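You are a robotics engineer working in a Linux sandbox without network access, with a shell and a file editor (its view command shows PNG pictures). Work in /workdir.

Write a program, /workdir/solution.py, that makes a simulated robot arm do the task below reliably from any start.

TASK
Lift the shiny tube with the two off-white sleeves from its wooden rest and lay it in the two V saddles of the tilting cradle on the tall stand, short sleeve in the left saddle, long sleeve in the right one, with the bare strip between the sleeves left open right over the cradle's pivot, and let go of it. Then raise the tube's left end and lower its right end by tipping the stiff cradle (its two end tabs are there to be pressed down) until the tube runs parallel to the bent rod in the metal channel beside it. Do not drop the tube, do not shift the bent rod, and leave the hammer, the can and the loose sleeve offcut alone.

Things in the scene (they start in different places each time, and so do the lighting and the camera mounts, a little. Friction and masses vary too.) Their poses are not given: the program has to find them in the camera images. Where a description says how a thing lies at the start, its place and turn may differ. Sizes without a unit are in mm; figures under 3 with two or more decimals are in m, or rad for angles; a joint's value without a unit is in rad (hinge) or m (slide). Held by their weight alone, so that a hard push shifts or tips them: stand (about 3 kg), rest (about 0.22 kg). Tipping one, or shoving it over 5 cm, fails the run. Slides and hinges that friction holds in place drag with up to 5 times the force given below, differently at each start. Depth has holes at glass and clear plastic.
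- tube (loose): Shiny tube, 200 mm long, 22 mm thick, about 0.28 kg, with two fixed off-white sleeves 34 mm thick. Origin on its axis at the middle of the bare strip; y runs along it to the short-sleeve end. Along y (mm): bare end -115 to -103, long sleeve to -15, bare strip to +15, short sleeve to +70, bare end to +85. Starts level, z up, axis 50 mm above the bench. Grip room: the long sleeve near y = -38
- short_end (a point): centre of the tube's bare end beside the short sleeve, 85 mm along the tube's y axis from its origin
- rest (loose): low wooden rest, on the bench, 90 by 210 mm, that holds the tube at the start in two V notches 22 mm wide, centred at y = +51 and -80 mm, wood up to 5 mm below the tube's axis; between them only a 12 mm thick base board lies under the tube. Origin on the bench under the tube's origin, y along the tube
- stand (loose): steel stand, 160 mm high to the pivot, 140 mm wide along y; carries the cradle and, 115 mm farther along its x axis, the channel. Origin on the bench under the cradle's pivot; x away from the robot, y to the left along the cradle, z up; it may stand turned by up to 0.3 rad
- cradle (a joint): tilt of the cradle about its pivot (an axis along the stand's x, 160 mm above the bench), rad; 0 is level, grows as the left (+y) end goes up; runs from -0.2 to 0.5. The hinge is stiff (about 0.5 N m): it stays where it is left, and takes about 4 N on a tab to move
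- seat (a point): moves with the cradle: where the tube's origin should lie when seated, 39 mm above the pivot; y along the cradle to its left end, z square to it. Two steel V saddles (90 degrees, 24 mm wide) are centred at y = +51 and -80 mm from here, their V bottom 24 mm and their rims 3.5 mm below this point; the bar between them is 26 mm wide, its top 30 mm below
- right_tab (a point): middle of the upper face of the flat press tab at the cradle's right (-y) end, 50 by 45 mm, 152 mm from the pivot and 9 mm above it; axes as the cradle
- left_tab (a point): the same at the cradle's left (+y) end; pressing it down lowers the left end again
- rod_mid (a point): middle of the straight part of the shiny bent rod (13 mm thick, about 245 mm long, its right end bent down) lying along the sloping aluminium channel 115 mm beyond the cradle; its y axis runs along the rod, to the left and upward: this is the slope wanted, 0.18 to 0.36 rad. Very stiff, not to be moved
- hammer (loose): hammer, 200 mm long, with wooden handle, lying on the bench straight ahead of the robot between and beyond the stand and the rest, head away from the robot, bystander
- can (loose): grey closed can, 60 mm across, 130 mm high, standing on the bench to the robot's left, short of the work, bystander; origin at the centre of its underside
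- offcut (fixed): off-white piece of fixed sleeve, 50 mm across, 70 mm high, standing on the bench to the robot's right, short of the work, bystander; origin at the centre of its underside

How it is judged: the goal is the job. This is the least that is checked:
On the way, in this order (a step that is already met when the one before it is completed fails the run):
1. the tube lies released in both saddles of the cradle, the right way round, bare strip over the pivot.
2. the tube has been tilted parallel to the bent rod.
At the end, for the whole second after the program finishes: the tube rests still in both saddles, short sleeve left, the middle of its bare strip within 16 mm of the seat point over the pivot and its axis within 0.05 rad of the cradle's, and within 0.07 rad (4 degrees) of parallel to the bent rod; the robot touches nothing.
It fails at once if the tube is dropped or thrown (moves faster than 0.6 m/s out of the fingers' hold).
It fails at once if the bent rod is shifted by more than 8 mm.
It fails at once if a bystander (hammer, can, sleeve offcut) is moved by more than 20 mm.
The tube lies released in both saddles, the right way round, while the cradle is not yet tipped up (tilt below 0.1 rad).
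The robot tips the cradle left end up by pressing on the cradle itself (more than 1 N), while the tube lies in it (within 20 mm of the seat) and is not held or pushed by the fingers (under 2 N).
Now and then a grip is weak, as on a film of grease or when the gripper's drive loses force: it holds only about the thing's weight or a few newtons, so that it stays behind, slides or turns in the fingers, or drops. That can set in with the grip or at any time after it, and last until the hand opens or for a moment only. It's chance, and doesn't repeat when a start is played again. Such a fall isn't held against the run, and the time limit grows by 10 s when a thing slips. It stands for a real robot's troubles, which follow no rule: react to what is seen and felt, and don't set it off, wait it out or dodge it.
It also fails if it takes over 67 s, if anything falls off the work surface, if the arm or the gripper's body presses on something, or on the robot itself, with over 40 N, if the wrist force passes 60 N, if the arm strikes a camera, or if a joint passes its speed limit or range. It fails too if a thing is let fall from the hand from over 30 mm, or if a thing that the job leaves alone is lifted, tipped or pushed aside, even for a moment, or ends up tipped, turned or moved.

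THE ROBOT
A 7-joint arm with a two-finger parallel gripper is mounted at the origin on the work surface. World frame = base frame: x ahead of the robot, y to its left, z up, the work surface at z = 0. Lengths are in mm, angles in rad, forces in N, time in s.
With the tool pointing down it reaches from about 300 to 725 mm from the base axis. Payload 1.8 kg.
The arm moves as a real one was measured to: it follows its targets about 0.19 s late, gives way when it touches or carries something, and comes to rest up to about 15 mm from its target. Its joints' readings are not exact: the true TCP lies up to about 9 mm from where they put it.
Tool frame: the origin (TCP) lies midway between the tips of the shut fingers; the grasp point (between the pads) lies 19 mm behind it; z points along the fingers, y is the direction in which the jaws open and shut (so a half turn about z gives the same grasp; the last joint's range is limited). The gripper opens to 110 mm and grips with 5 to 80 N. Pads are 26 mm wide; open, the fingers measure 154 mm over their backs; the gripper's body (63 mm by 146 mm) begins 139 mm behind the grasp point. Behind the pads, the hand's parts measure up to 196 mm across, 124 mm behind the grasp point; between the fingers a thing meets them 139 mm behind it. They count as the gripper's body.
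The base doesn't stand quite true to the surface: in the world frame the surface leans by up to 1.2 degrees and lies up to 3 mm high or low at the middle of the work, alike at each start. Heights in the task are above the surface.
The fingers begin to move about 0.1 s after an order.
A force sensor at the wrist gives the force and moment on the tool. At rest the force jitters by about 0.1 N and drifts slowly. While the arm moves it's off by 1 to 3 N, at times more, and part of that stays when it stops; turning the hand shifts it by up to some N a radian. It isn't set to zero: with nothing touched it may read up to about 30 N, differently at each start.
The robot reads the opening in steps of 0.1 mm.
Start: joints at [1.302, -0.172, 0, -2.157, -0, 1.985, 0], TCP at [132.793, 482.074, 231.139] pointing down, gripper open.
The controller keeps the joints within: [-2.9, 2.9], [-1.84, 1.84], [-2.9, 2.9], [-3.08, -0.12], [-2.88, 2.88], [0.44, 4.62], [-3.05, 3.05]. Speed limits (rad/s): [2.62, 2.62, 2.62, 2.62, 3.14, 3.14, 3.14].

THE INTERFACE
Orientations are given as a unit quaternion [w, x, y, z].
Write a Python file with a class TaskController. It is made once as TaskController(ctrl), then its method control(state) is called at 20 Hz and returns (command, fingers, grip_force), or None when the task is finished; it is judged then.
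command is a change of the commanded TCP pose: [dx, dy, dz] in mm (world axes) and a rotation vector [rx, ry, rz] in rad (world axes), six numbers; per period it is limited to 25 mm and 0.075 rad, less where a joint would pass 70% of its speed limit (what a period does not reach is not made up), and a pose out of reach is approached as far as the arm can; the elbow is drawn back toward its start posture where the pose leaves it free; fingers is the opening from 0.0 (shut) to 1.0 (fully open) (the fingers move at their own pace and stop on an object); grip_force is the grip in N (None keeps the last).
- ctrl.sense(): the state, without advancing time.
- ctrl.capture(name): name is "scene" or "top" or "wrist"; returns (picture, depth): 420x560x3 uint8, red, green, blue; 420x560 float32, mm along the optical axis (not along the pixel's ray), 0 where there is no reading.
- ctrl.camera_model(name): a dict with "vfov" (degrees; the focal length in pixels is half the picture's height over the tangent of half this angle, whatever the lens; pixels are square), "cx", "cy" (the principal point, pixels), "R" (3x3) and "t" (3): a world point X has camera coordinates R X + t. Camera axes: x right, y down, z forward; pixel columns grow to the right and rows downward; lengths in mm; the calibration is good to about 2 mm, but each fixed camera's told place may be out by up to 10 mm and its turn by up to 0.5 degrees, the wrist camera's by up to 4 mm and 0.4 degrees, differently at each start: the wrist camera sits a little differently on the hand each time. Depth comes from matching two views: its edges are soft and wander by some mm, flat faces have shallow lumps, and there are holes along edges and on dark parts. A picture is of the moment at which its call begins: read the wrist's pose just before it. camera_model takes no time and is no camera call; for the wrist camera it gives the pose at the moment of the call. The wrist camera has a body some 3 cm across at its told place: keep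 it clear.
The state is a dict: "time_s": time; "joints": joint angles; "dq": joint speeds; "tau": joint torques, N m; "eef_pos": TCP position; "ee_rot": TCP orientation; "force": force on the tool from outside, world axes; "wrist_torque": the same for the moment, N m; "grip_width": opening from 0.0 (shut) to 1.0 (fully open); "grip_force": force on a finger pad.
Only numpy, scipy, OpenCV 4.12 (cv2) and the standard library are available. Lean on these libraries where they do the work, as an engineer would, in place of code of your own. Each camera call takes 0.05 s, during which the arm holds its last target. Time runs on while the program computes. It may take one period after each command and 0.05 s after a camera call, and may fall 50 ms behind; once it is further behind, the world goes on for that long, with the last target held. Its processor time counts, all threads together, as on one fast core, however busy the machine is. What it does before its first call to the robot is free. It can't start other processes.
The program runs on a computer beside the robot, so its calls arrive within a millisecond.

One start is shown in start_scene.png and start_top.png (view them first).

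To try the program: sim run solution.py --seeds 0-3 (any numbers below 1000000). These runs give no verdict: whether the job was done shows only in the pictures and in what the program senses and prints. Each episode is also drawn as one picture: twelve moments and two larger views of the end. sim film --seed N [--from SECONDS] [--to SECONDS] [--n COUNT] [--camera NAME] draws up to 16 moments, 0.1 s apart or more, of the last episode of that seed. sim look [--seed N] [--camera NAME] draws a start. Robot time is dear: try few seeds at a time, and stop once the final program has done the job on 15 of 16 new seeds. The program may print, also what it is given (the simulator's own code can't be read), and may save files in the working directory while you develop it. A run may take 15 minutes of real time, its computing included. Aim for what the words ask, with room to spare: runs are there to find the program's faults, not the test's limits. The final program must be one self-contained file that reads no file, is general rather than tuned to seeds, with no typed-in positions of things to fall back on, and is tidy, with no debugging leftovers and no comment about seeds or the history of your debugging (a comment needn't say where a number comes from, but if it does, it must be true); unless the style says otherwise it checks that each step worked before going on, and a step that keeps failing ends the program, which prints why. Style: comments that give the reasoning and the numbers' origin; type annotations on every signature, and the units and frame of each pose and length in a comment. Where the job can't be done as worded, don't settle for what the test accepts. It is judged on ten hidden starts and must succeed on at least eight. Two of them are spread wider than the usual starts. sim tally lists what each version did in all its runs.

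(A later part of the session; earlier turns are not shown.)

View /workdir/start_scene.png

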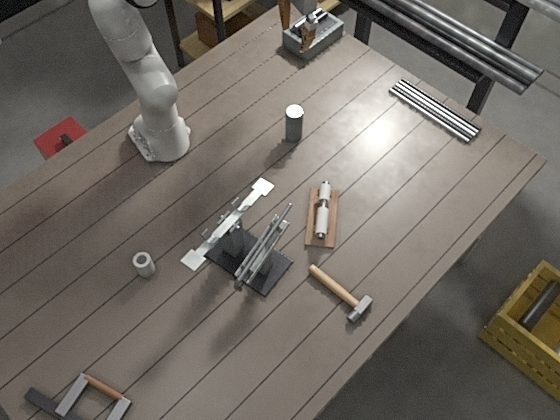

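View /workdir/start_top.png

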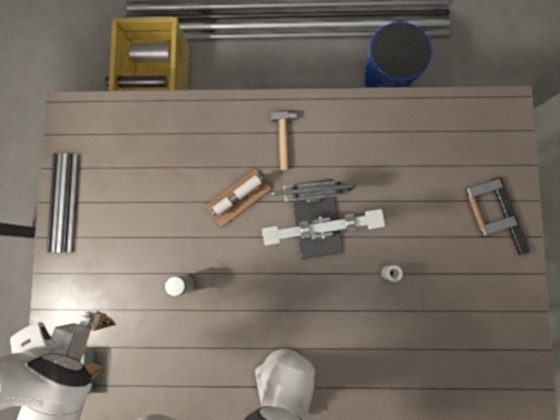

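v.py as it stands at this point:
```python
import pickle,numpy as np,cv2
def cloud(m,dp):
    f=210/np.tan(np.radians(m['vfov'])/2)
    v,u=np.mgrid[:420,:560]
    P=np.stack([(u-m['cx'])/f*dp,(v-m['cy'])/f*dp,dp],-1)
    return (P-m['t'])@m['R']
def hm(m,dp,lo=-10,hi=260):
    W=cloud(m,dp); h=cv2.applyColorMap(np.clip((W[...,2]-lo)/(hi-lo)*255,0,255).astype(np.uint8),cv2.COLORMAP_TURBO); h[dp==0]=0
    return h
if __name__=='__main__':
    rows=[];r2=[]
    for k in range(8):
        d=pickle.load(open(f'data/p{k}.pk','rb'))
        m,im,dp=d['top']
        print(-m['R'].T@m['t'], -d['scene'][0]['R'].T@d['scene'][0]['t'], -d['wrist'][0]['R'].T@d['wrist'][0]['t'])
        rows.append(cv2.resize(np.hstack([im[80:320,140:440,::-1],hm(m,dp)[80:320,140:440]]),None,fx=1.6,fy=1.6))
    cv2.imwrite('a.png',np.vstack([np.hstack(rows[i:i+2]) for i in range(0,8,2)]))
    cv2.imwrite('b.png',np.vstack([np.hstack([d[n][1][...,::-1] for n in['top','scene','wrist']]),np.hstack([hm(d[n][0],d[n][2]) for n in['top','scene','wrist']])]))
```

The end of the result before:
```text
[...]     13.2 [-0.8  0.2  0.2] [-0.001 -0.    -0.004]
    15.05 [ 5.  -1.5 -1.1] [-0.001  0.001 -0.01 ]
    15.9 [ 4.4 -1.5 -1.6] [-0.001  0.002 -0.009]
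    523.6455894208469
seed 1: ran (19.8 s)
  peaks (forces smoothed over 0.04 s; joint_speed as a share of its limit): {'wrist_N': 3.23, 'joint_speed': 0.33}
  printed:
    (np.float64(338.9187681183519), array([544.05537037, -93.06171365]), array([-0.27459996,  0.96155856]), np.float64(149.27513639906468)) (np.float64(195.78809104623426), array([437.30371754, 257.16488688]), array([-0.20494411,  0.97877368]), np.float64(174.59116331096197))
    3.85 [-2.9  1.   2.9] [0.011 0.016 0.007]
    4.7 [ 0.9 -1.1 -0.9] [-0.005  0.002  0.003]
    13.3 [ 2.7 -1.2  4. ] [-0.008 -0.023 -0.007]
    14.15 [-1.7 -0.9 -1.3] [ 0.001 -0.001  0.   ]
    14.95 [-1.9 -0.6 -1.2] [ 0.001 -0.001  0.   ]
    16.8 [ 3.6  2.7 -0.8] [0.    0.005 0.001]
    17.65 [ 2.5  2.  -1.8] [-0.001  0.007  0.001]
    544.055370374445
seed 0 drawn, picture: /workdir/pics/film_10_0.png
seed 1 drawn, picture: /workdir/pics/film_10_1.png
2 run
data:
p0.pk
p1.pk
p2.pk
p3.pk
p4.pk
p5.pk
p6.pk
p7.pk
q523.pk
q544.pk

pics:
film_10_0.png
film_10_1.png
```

```bash
cd /workdir; cat > v2.py <<'E'
from v import *
import sys
log,sh=pickle.load(open(sys.argv[1],'rb'))
ks=sys.argv[2].split(',')
lo,hi=map(float,sys.argv[3].split(','))
cv2.imwrite(sys.argv[4],np.vstack([np.hstack([sh[k][1][...,::-1] for k in ks]),np.hstack([hm(sh[k][0],sh[k][2],lo,hi) for k in ks])]))
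E
python3 v2.py data/q523.pk s2,s3,s4,s5 100,220 a.png; python3 v2.py data/q544.pk s2,t1,t3,t5 -10,220 b.png
```

View /workdir/a.png

View /workdir/b.png

View /workdir/pics/film_10_0.png

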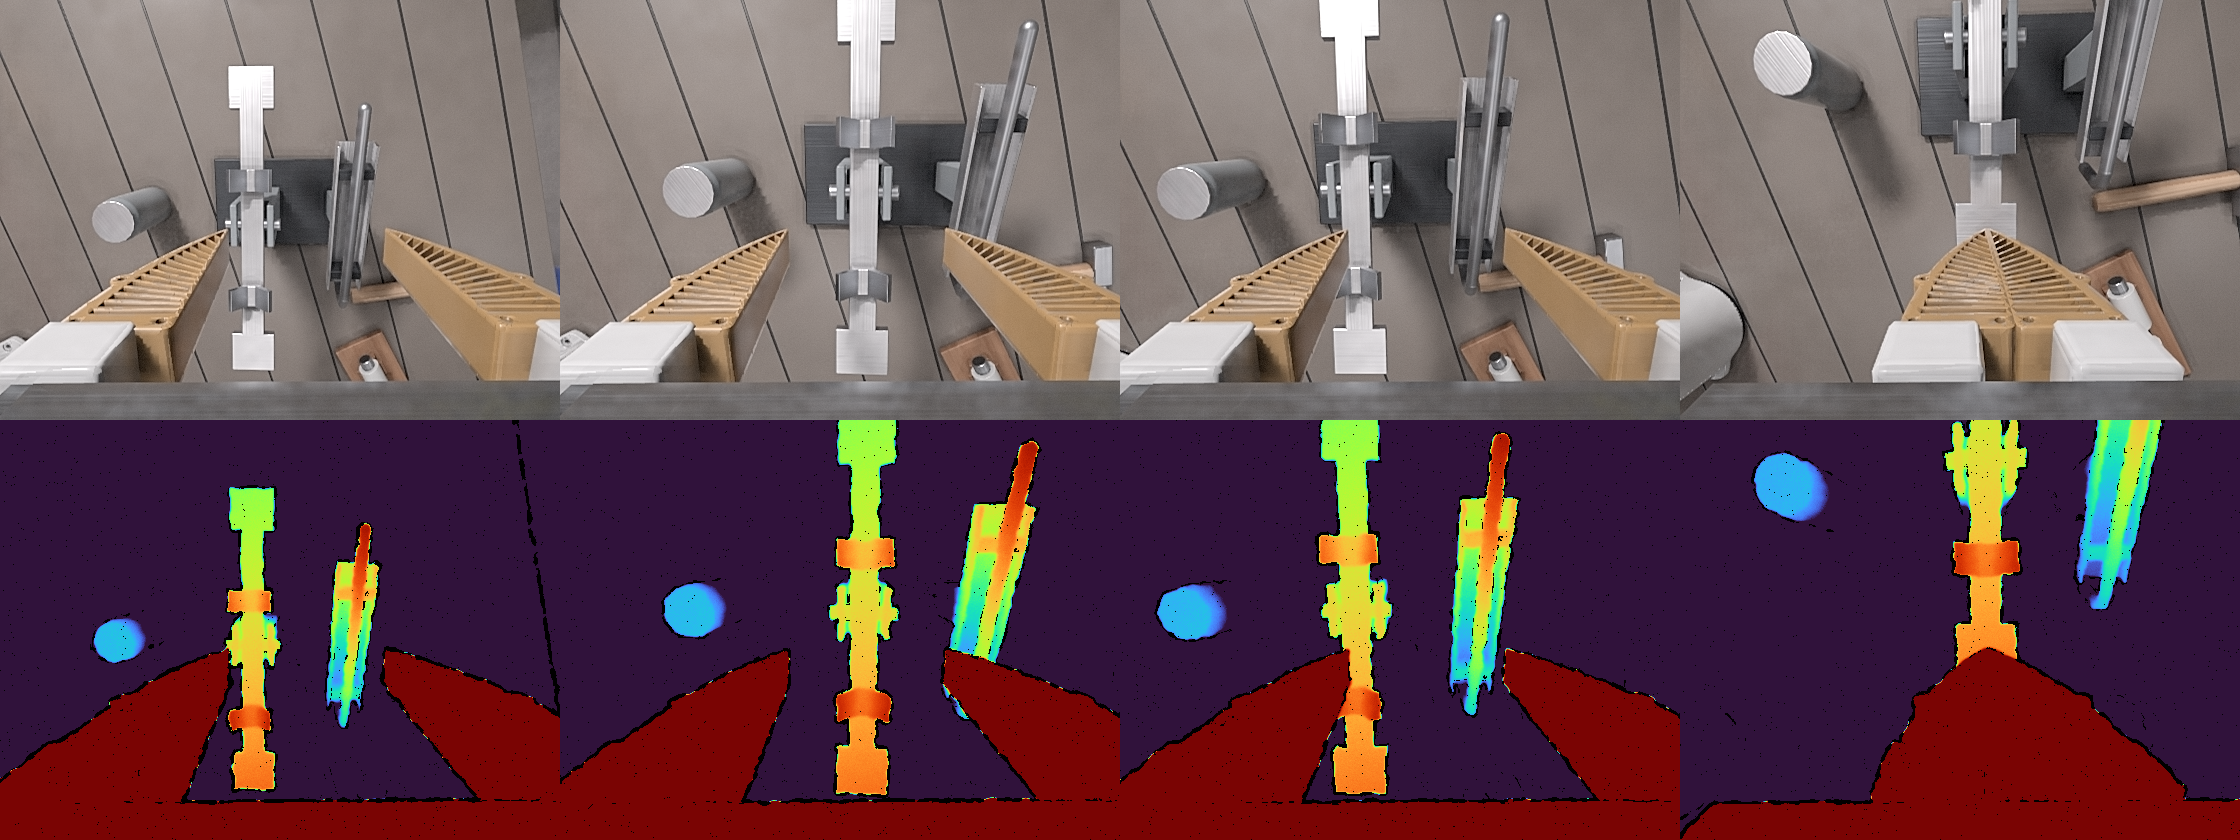

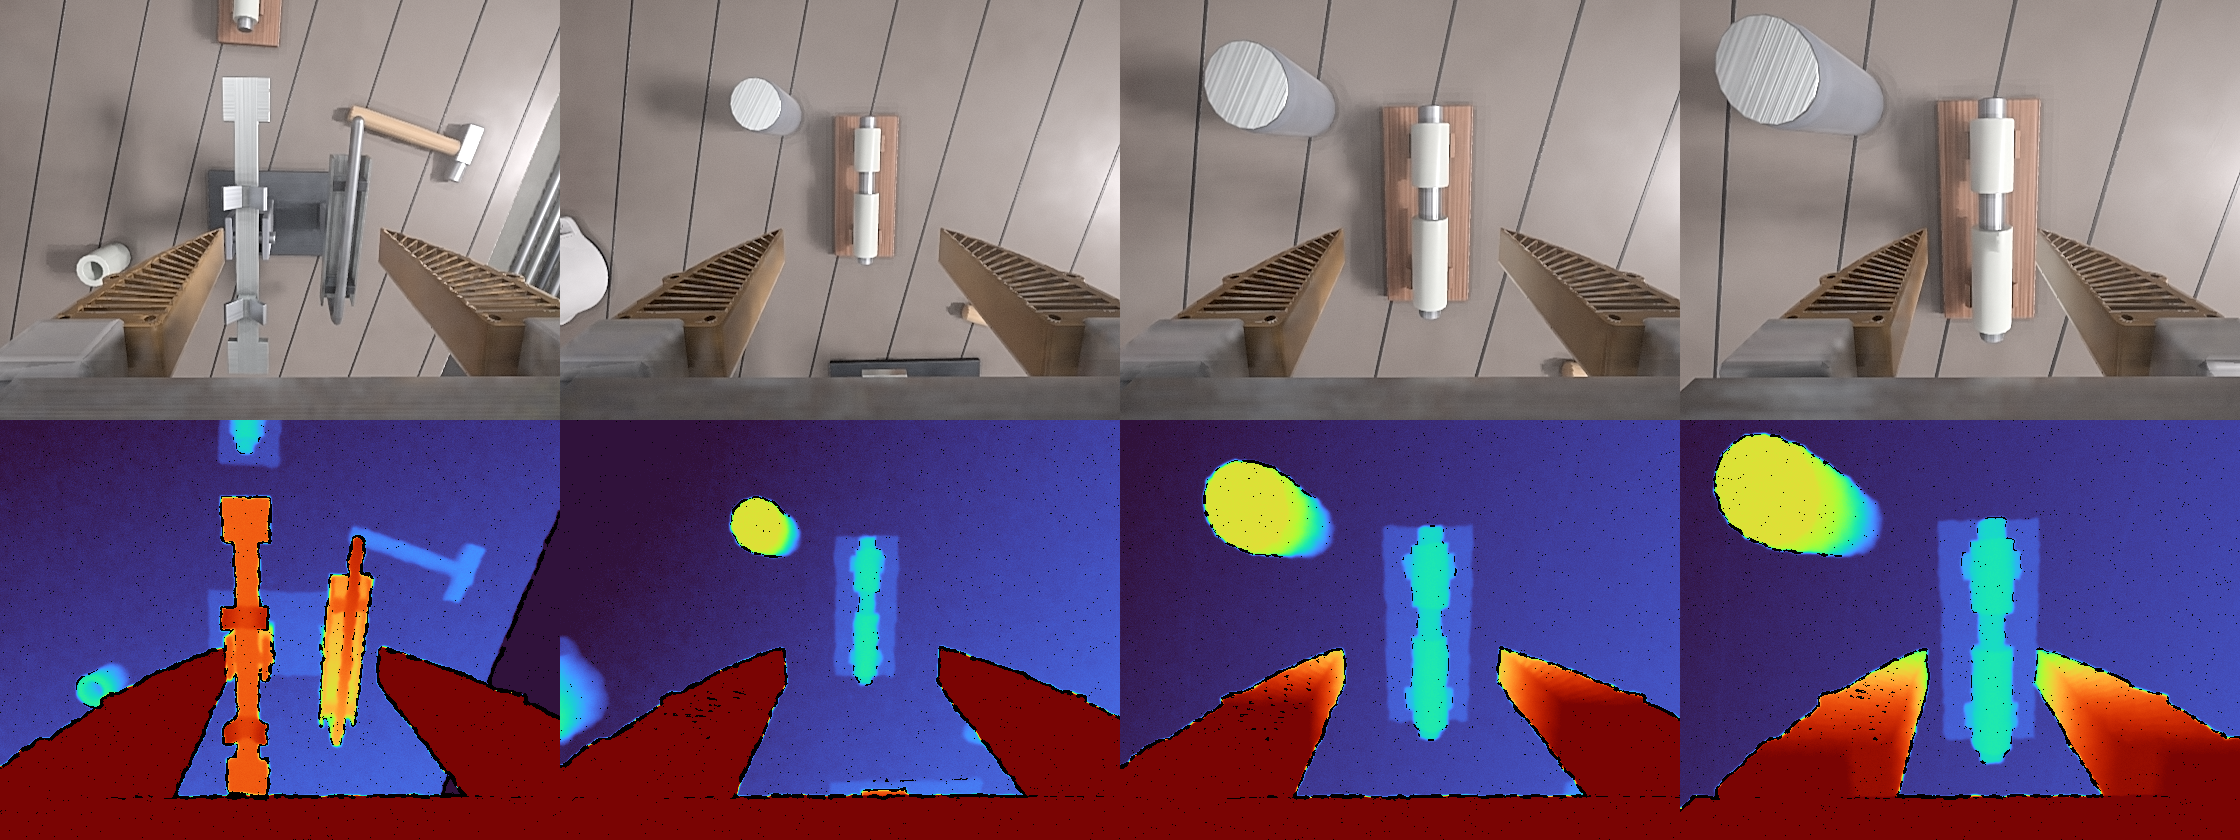

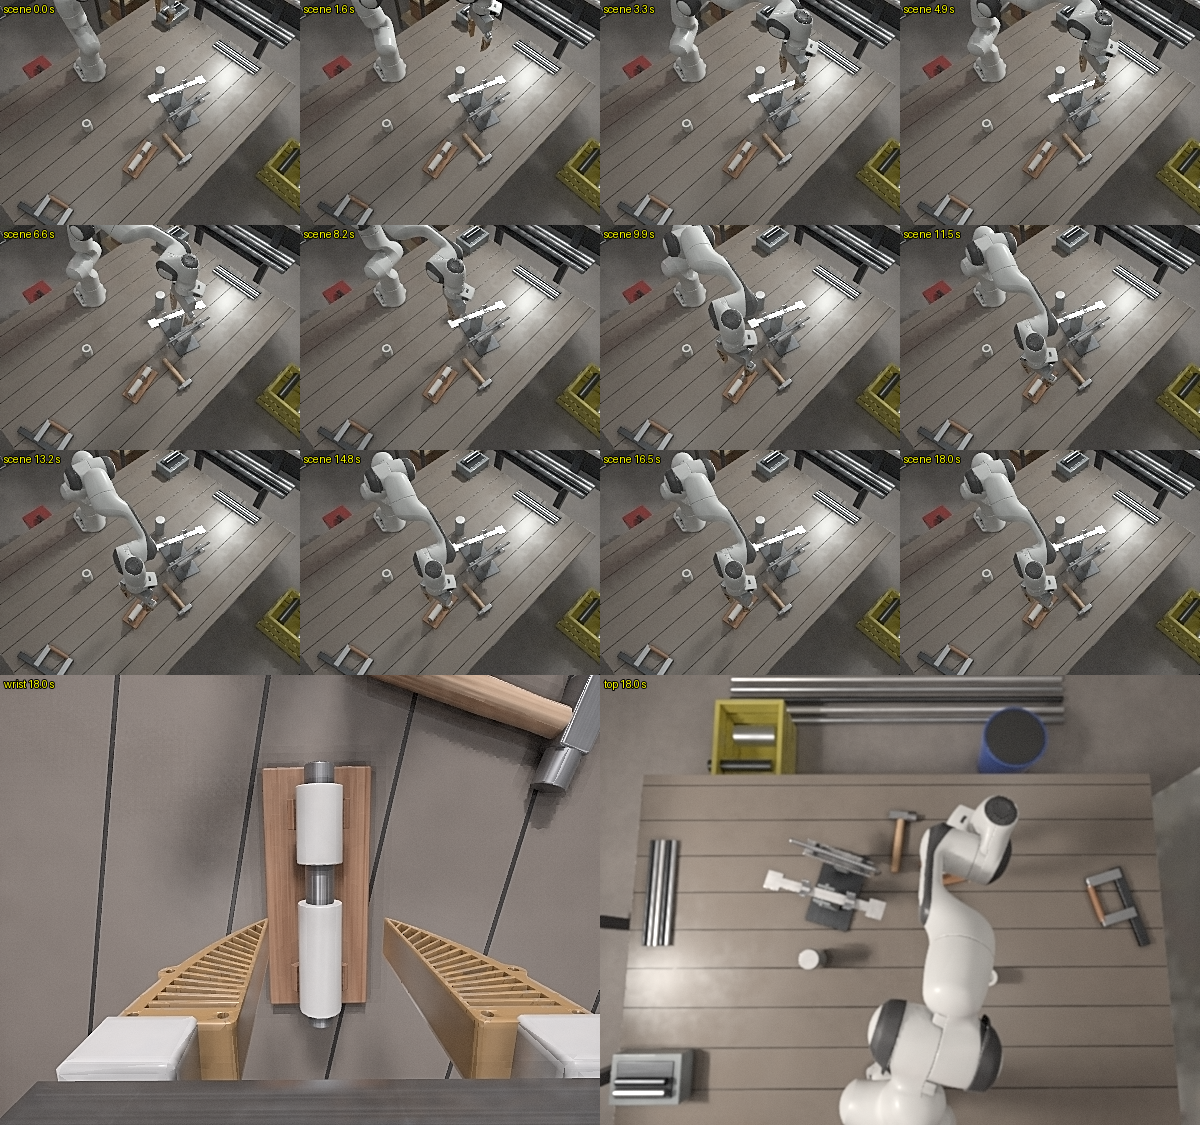

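```bash
cd /workdir; python3 -c "import matplotlib; print(matplotlib.__version__)"; cat > v3.py <<'E'
from v import *
from scipy.spatial.transform import Rotation as Rot
np.set_printoptions(precision=2,suppress=True,linewidth=200)
def scat(P,c,xr,yr,s):
    im=np.full((int((yr[1]-yr[0])*s),int((xr[1]-xr[0])*s),3),255,np.uint8)
    for g in range(-500,500,10):
        col=(170,)*3 if g%50==0 else (230,)*3
        if g==0: col=(0,0,255)
        cv2.line(im,(int((g-xr[0])*s),0),(int((g-xr[0])*s),9999),col); cv2.line(im,(0,int((yr[1]-g)*s)),(9999,int((yr[1]-g)*s)),col)
    u=((P[:,0]-xr[0])*s).astype(int); v=((yr[1]-P[:,1])*s).astype(int); k=(u>=0)&(v>=0)&(u<im.shape[1]-1)&(v<im.shape[0]-1)
    for a,b in((0,0),(0,1),(1,0),(1,1)): im[v[k]+a,u[k]+b]=c[k] if np.ndim(c)==2 else c
    return im
if __name__=='__main__':
  out=[]
  for f in ['q523','q544']:
    log,sh=pickle.load(open(f'data/{f}.pk','rb'))
    for k in ['w0','s2','t5']:
        m,im,dp,st=sh[k]; R=Rot.from_quat(st['ee_rot'],scalar_first=True).as_matrix()
        print(f,k,(-m['R'].T@m['t']-st['eef_pos'])@R, Rot.from_matrix(R.T@m['R'].T).as_rotvec(),m['cx'],m['cy'],m['vfov'],st['grip_width'])
    m,im,dp,st=sh['s2']; R=Rot.from_quat(st['ee_rot'],scalar_first=True).as_matrix()
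    P=(cloud(m,dp)[dp>0]-st['eef_pos'])@R; c=(im[dp>0][:,::-1]*.7).astype(np.uint8); k=P[:,2]<30
    out.append(np.hstack([scat(P[k][:,[1,2]],c[k],(-100,100),(-150,20),4),scat(P[k][:,[0,2]],c[k],(-40,60),(-150,20),4),cv2.resize(im[200:300,200:410,::-1],None,fx=4,fy=6.8,interpolation=0)]))
  cv2.imwrite('a.png',np.vstack(out))
  for st,p,q in log[::2]:
    if 11<st['time_s']<19: print(round(st['time_s'],2),p,st['eef_pos']-p,st['force'],st['wrist_torque'],round(st['grip_width'],2))
E
python3 v3.py
```

View /workdir/a.png

```text
q523 w0 [  72.81  -17.75 -220.88] [-0.17 -0.17  1.56] 281.313424010516 211.00857630590443 65.69491842966683 0.9995294117647058
q523 s2 [  72.81  -17.73 -220.87] [-0.17 -0.17  1.56] 281.313424010516 211.00857630590443 65.69491842966683 0.9995294117647058
q523 t5 [  72.81  -17.74 -220.88] [-0.17 -0.17  1.56] 281.313424010516 211.00857630590443 65.69491842966683 0.7002352941176471
q544 w0 [  72.82  -17.75 -220.89] [-0.17 -0.17  1.56] 281.313424010516 211.00857630590443 65.69491842966683 0.9995294117647058
q544 s2 [  72.81  -17.74 -220.88] [-0.17 -0.17  1.56] 281.313424010516 211.00857630590443 65.69491842966683 0.9995294117647058
q544 t5 [  72.81  -17.74 -220.88] [-0.17 -0.17  1.56] 281.313424010516 211.00857630590443 65.69491842966683 0.7002352941176471
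11.05 [452.27 201.09 270.  ] [ 18.91 -51.91   0.81] [ 1.44 -9.37 -3.92] [-0.1  -0.02 -0.04] 1.0
11.15 [447.33 217.4  270.  ] [ 15.46 -43.81   0.68] [ 2.63 -9.21 -4.95] [-0.09 -0.03 -0.05] 1.0
11.25 [443.87 228.85 270.  ] [ 11.54 -34.67   0.43] [ 2.77 -8.76 -4.49] [-0.07 -0.04 -0.05] 1.0
11.35 [442.05 234.85 270.  ] [  6.89 -24.52   0.27] [ 2.49 -8.38 -4.96] [-0.07 -0.01 -0.05] 1.0
11.45 [441.81 235.63 270.  ] [  2.09 -13.67   0.27] [ 2.19 -9.28 -4.97] [-0.05  0.01 -0.06] 1.0
11.55 [441.81 235.63 270.  ] [-1.06 -6.72  0.35] [ 2.07 -9.19 -4.52] [-0.06  0.01 -0.04] 1.0
11.65 [441.81 235.63 270.  ] [-2.38 -3.96  0.4 ] [ 2.15 -9.54 -4.87] [-0.1   0.   -0.05] 1.0
11.75 [441.81 235.63 270.  ] [-2.4  -3.87  0.6 ] [ 2.4  -9.65 -4.88] [-0.16 -0.03 -0.04] 1.0
11.85 [441.81 235.63 270.  ] [-1.94 -4.68  0.89] [  2.26 -10.19  -4.58] [-0.18 -0.03 -0.05] 1.0
11.95 [441.81 235.63 270.  ] [-1.61 -5.2   1.17] [  2.4  -10.21  -4.78] [-0.2  -0.04 -0.05] 1.0
12.05 [441.81 235.63 267.25] [-1.65 -5.09  4.17] [  2.46 -10.15  -4.8 ] [-0.2  -0.04 -0.05] 1.0
12.2 [441.81 235.63 248.12] [-2.02 -4.28 23.57] [ 2.4  -9.77 -4.87] [-0.19 -0.04 -0.04] 1.0
12.3 [441.81 235.63 217.34] [-1.4  -3.24 52.98] [ 2.4  -9.78 -2.89] [-0.19  0.   -0.05] 1.0
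12.4 [441.81 235.63 182.66] [ 1.35 -1.25 77.95] [  2.57 -10.26  -1.54] [-0.19 -0.02 -0.06] 1.0
12.5 [441.81 235.63 151.88] [ 3.93  0.87 85.76] [ 1.85 -9.67 -1.67] [-0.19 -0.05 -0.05] 1.0
12.6 [441.81 235.63 132.75] [ 4.41  2.39 71.27] [ 2.46 -9.23 -3.69] [-0.18 -0.05 -0.05] 1.0
12.7 [441.81 235.63 130.  ] [ 2.49  2.3  37.92] [ 2.12 -9.97 -4.44] [-0.21 -0.07 -0.06] 1.0
12.8 [441.81 235.63 130.  ] [-1.09  1.03  9.1 ] [  2.5  -10.15  -7.35] [-0.25 -0.04 -0.05] 1.0
12.9 [441.81 235.63 130.  ] [-3.94  0.07 -5.37] [ 3.06 -9.75 -7.14] [-0.23 -0.03 -0.06] 1.0
13.0 [441.81 235.63 130.  ] [-4.1   0.12 -7.56] [  2.61 -10.22  -4.85] [-0.2  -0.1  -0.06] 1.0
13.1 [441.81 235.63 130.  ] [-3.41  0.58 -6.16] [ 2.38 -9.76 -4.68] [-0.2  -0.08 -0.04] 1.0
13.2 [441.81 235.63 130.  ] [-2.98  0.96 -4.81] [  2.17 -10.02  -4.5 ] [-0.21 -0.06 -0.05] 1.0
13.3 [441.93 235.58 130.17] [-2.86  1.25 -4.18] [ 2.35 -9.57 -4.55] [-0.2  -0.06 -0.05] 1.0
13.45 [442.68 235.25 131.27] [-3.52  1.61 -5.05] [  2.48 -10.05  -4.79] [-0.2  -0.06 -0.06] 1.0
13.55 [443.68 234.81 132.74] [-4.35  1.83 -6.46] [ 2.48 -9.82 -4.9 ] [-0.21 -0.04 -0.05] 1.0
13.65 [444.43 234.48 133.84] [-4.22  1.83 -7.1 ] [ 2.66 -9.89 -5.09] [-0.21 -0.05 -0.05] 1.0
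13.75 [444.55 234.43 134.01] [-2.91  1.79 -6.09] [ 2.59 -9.9  -4.87] [-0.21 -0.05 -0.05] 1.0
13.85 [444.55 234.43 134.01] [-1.83  1.98 -4.61] [ 2.44 -9.61 -5.27] [-0.2  -0.04 -0.05] 1.0
13.95 [444.55 234.43 134.01] [-1.41  2.2  -3.44] [ 2.06 -9.72 -4.92] [-0.18 -0.01 -0.05] 1.0
14.05 [444.55 234.43 134.01] [-1.17  2.27 -2.84] [ 2.36 -9.76 -4.83] [-0.18 -0.02 -0.05] 1.0
14.15 [444.48 234.39 133.96] [-0.98  2.17 -2.68] [ 2.39 -9.83 -5.  ] [-0.18  0.   -0.04] 1.0
14.25 [444.02 234.14 133.61] [-0.41  2.23 -2.31] [ 2.31 -9.76 -4.71] [-0.2  -0.01 -0.05] 1.0
14.35 [443.4  233.79 133.14] [ 0.26  2.51 -1.82] [ 2.35 -9.88 -4.77] [-0.19 -0.02 -0.05] 1.0
14.45 [442.94 233.54 132.79] [ 0.72  2.77 -1.46] [ 1.96 -9.84 -4.86] [-0.19 -0.02 -0.05] 1.0
14.55 [442.87 233.5  132.74] [ 0.82  2.82 -1.39] [ 2.19 -9.77 -4.91] [-0.19 -0.02 -0.05] 1.0
14.65 [442.87 233.5  132.74] [ 0.88  2.84 -1.38] [ 2.28 -9.99 -4.77] [-0.19 -0.01 -0.05] 1.0
14.75 [442.87 233.5  132.74] [ 0.86  2.83 -1.45] [ 2.4  -9.94 -4.91] [-0.19 -0.02 -0.05] 1.0
14.85 [442.87 233.5  132.74] [ 0.83  2.79 -1.51] [ 2.16 -9.73 -4.75] [-0.19 -0.01 -0.06] 1.0
14.95 [442.79 233.47 132.69] [ 0.91  2.8  -1.47] [ 2.34 -9.79 -4.85] [-0.2  -0.01 -0.05] 1.0
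15.05 [442.27 233.3  132.35] [ 1.41  2.97 -1.14] [ 2.11 -9.57 -4.88] [-0.19 -0.02 -0.05] 1.0
15.15 [441.58 233.06 131.91] [ 2.11  3.21 -0.75] [ 2.24 -9.89 -4.98] [-0.18 -0.01 -0.05] 1.0
15.25 [441.07 232.89 131.57] [ 2.48  3.39 -0.75] [ 2.34 -9.64 -5.06] [-0.18 -0.02 -0.06] 1.0
15.35 [440.99 232.86 131.52] [ 2.2   3.34 -1.31] [ 2.52 -9.86 -4.79] [-0.19 -0.01 -0.05] 1.0
15.45 [440.99 232.86 131.52] [ 1.69  3.15 -1.9 ] [  2.37 -10.07  -4.83] [-0.19  0.   -0.06] 1.0
15.55 [440.99 232.86 131.52] [ 1.29  2.98 -2.19] [ 2.35 -9.97 -4.96] [-0.19 -0.01 -0.06] 1.0
15.65 [440.99 232.86 131.52] [ 1.12  2.9  -2.19] [ 2.38 -9.96 -4.99] [-0.19 -0.01 -0.06] 1.0
15.75 [440.99 232.86 129.8 ] [ 1.13  2.87 -0.35] [ 2.15 -9.81 -4.99] [-0.19 -0.   -0.05] 1.0
15.9 [440.99 232.86 118.86] [ 1.2   2.85 10.7 ] [ 2.37 -9.89 -4.79] [-0.19 -0.   -0.06] 1.0
16.0 [440.99 232.86 104.18] [ 1.51  2.94 24.53] [  2.52 -10.14  -4.12] [-0.18 -0.02 -0.05] 0.79
16.1 [440.99 232.86  93.24] [ 1.67  2.67 31.16] [  2.21 -10.2   -3.85] [-0.18 -0.01 -0.05] 0.71
16.2 [440.99 232.86  91.52] [ 0.85  1.88 23.44] [ 1.73 -9.7  -4.09] [-0.18  0.01 -0.05] 0.7
16.3 [440.99 232.86  91.52] [-0.96  0.78 11.54] [ 2.18 -9.45 -5.32] [-0.2   0.03 -0.05] 0.7
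16.4 [440.99 232.86  91.52] [-2.8  -0.1   2.82] [ 2.18 -9.94 -5.68] [-0.2   0.04 -0.05] 0.7
16.5 [440.99 232.86  91.52] [-3.2  -0.25 -0.59] [ 2.36 -9.89 -5.35] [-0.18  0.   -0.06] 0.7
16.6 [440.99 232.86  91.52] [-3.01 -0.14 -0.84] [ 2.37 -9.76 -4.83] [-0.16 -0.01 -0.05] 0.7
16.7 [440.99 232.86  91.52] [-2.85 -0.03 -0.79] [ 2.   -9.79 -4.62] [-0.19  0.01 -0.06] 0.7
16.8 [441.14 232.97  91.49] [-2.97 -0.05 -0.73] [ 2.18 -9.85 -4.7 ] [-0.17  0.   -0.05] 0.7
16.95 [442.14 233.71  91.28] [-3.98 -0.78 -0.54] [ 2.04 -9.99 -4.61] [-0.18 -0.   -0.05] 0.7
17.05 [443.47 234.71  91.  ] [-5.3  -1.77 -0.25] [ 2.21 -9.87 -4.55] [-0.17  0.   -0.05] 0.7
17.15 [444.47 235.45  90.79] [-6.3  -2.49 -0.04] [ 2.37 -9.83 -4.68] [-0.18  0.01 -0.06] 0.7
17.25 [444.62 235.57  90.76] [-6.38 -2.55  0.07] [ 2.24 -9.85 -4.81] [-0.19  0.01 -0.06] 0.7
17.35 [444.62 235.57  90.76] [-5.97 -2.29  0.43] [ 2.31 -9.93 -5.13] [-0.19 -0.01 -0.05] 0.7
17.45 [444.62 235.57  90.76] [-5.55 -2.05  0.8 ] [ 2.28 -9.73 -4.5 ] [-0.19  0.01 -0.06] 0.7
17.55 [444.62 235.57  90.76] [-5.36 -1.93  0.96] [ 2.33 -9.91 -4.8 ] [-0.19  0.01 -0.06] 0.7
17.65 [444.73 235.65  90.69] [-5.45 -1.98  1.07] [ 2.27 -9.96 -4.82] [-0.19  0.02 -0.06] 0.7
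17.75 [445.42 236.19  90.21] [-6.15 -2.51  1.54] [  2.53 -10.07  -4.63] [-0.18  0.02 -0.05] 0.7
17.85 [446.35 236.91  89.56] [-7.01 -3.19  2.2 ] [ 2.4  -9.87 -4.69] [-0.19  0.02 -0.06] 0.7
17.95 [447.04 237.44  89.08] [-7.25 -3.45  2.6 ] [ 2.14 -9.84 -4.82] [-0.2   0.02 -0.05] 0.7
18.05 [447.15 237.53  89.01] [-6.44 -2.98  2.36] [ 2.31 -9.8  -4.68] [-0.18  0.   -0.05] 0.7
18.15 [447.15 237.53  89.01] [-5.37 -2.35  1.82] [ 2.47 -9.93 -4.79] [-0.18  0.   -0.05] 0.7
18.25 [447.15 237.53  89.01] [-4.63 -1.93  1.22] [  2.59 -10.14  -4.51] [-0.18  0.   -0.05] 0.7
18.35 [447.15 237.53  89.01] [-4.28 -1.75  0.79] [  2.56 -10.06  -4.64] [-0.19 -0.   -0.05] 0.7
Traceback (most recent call last):
  File "<string>", line 1, in <module>
    import matplotlib; print(matplotlib.__version__)
    ^^^^^^^^^^^^^^^^^
ModuleNotFoundError: No module named 'matplotlib'
```

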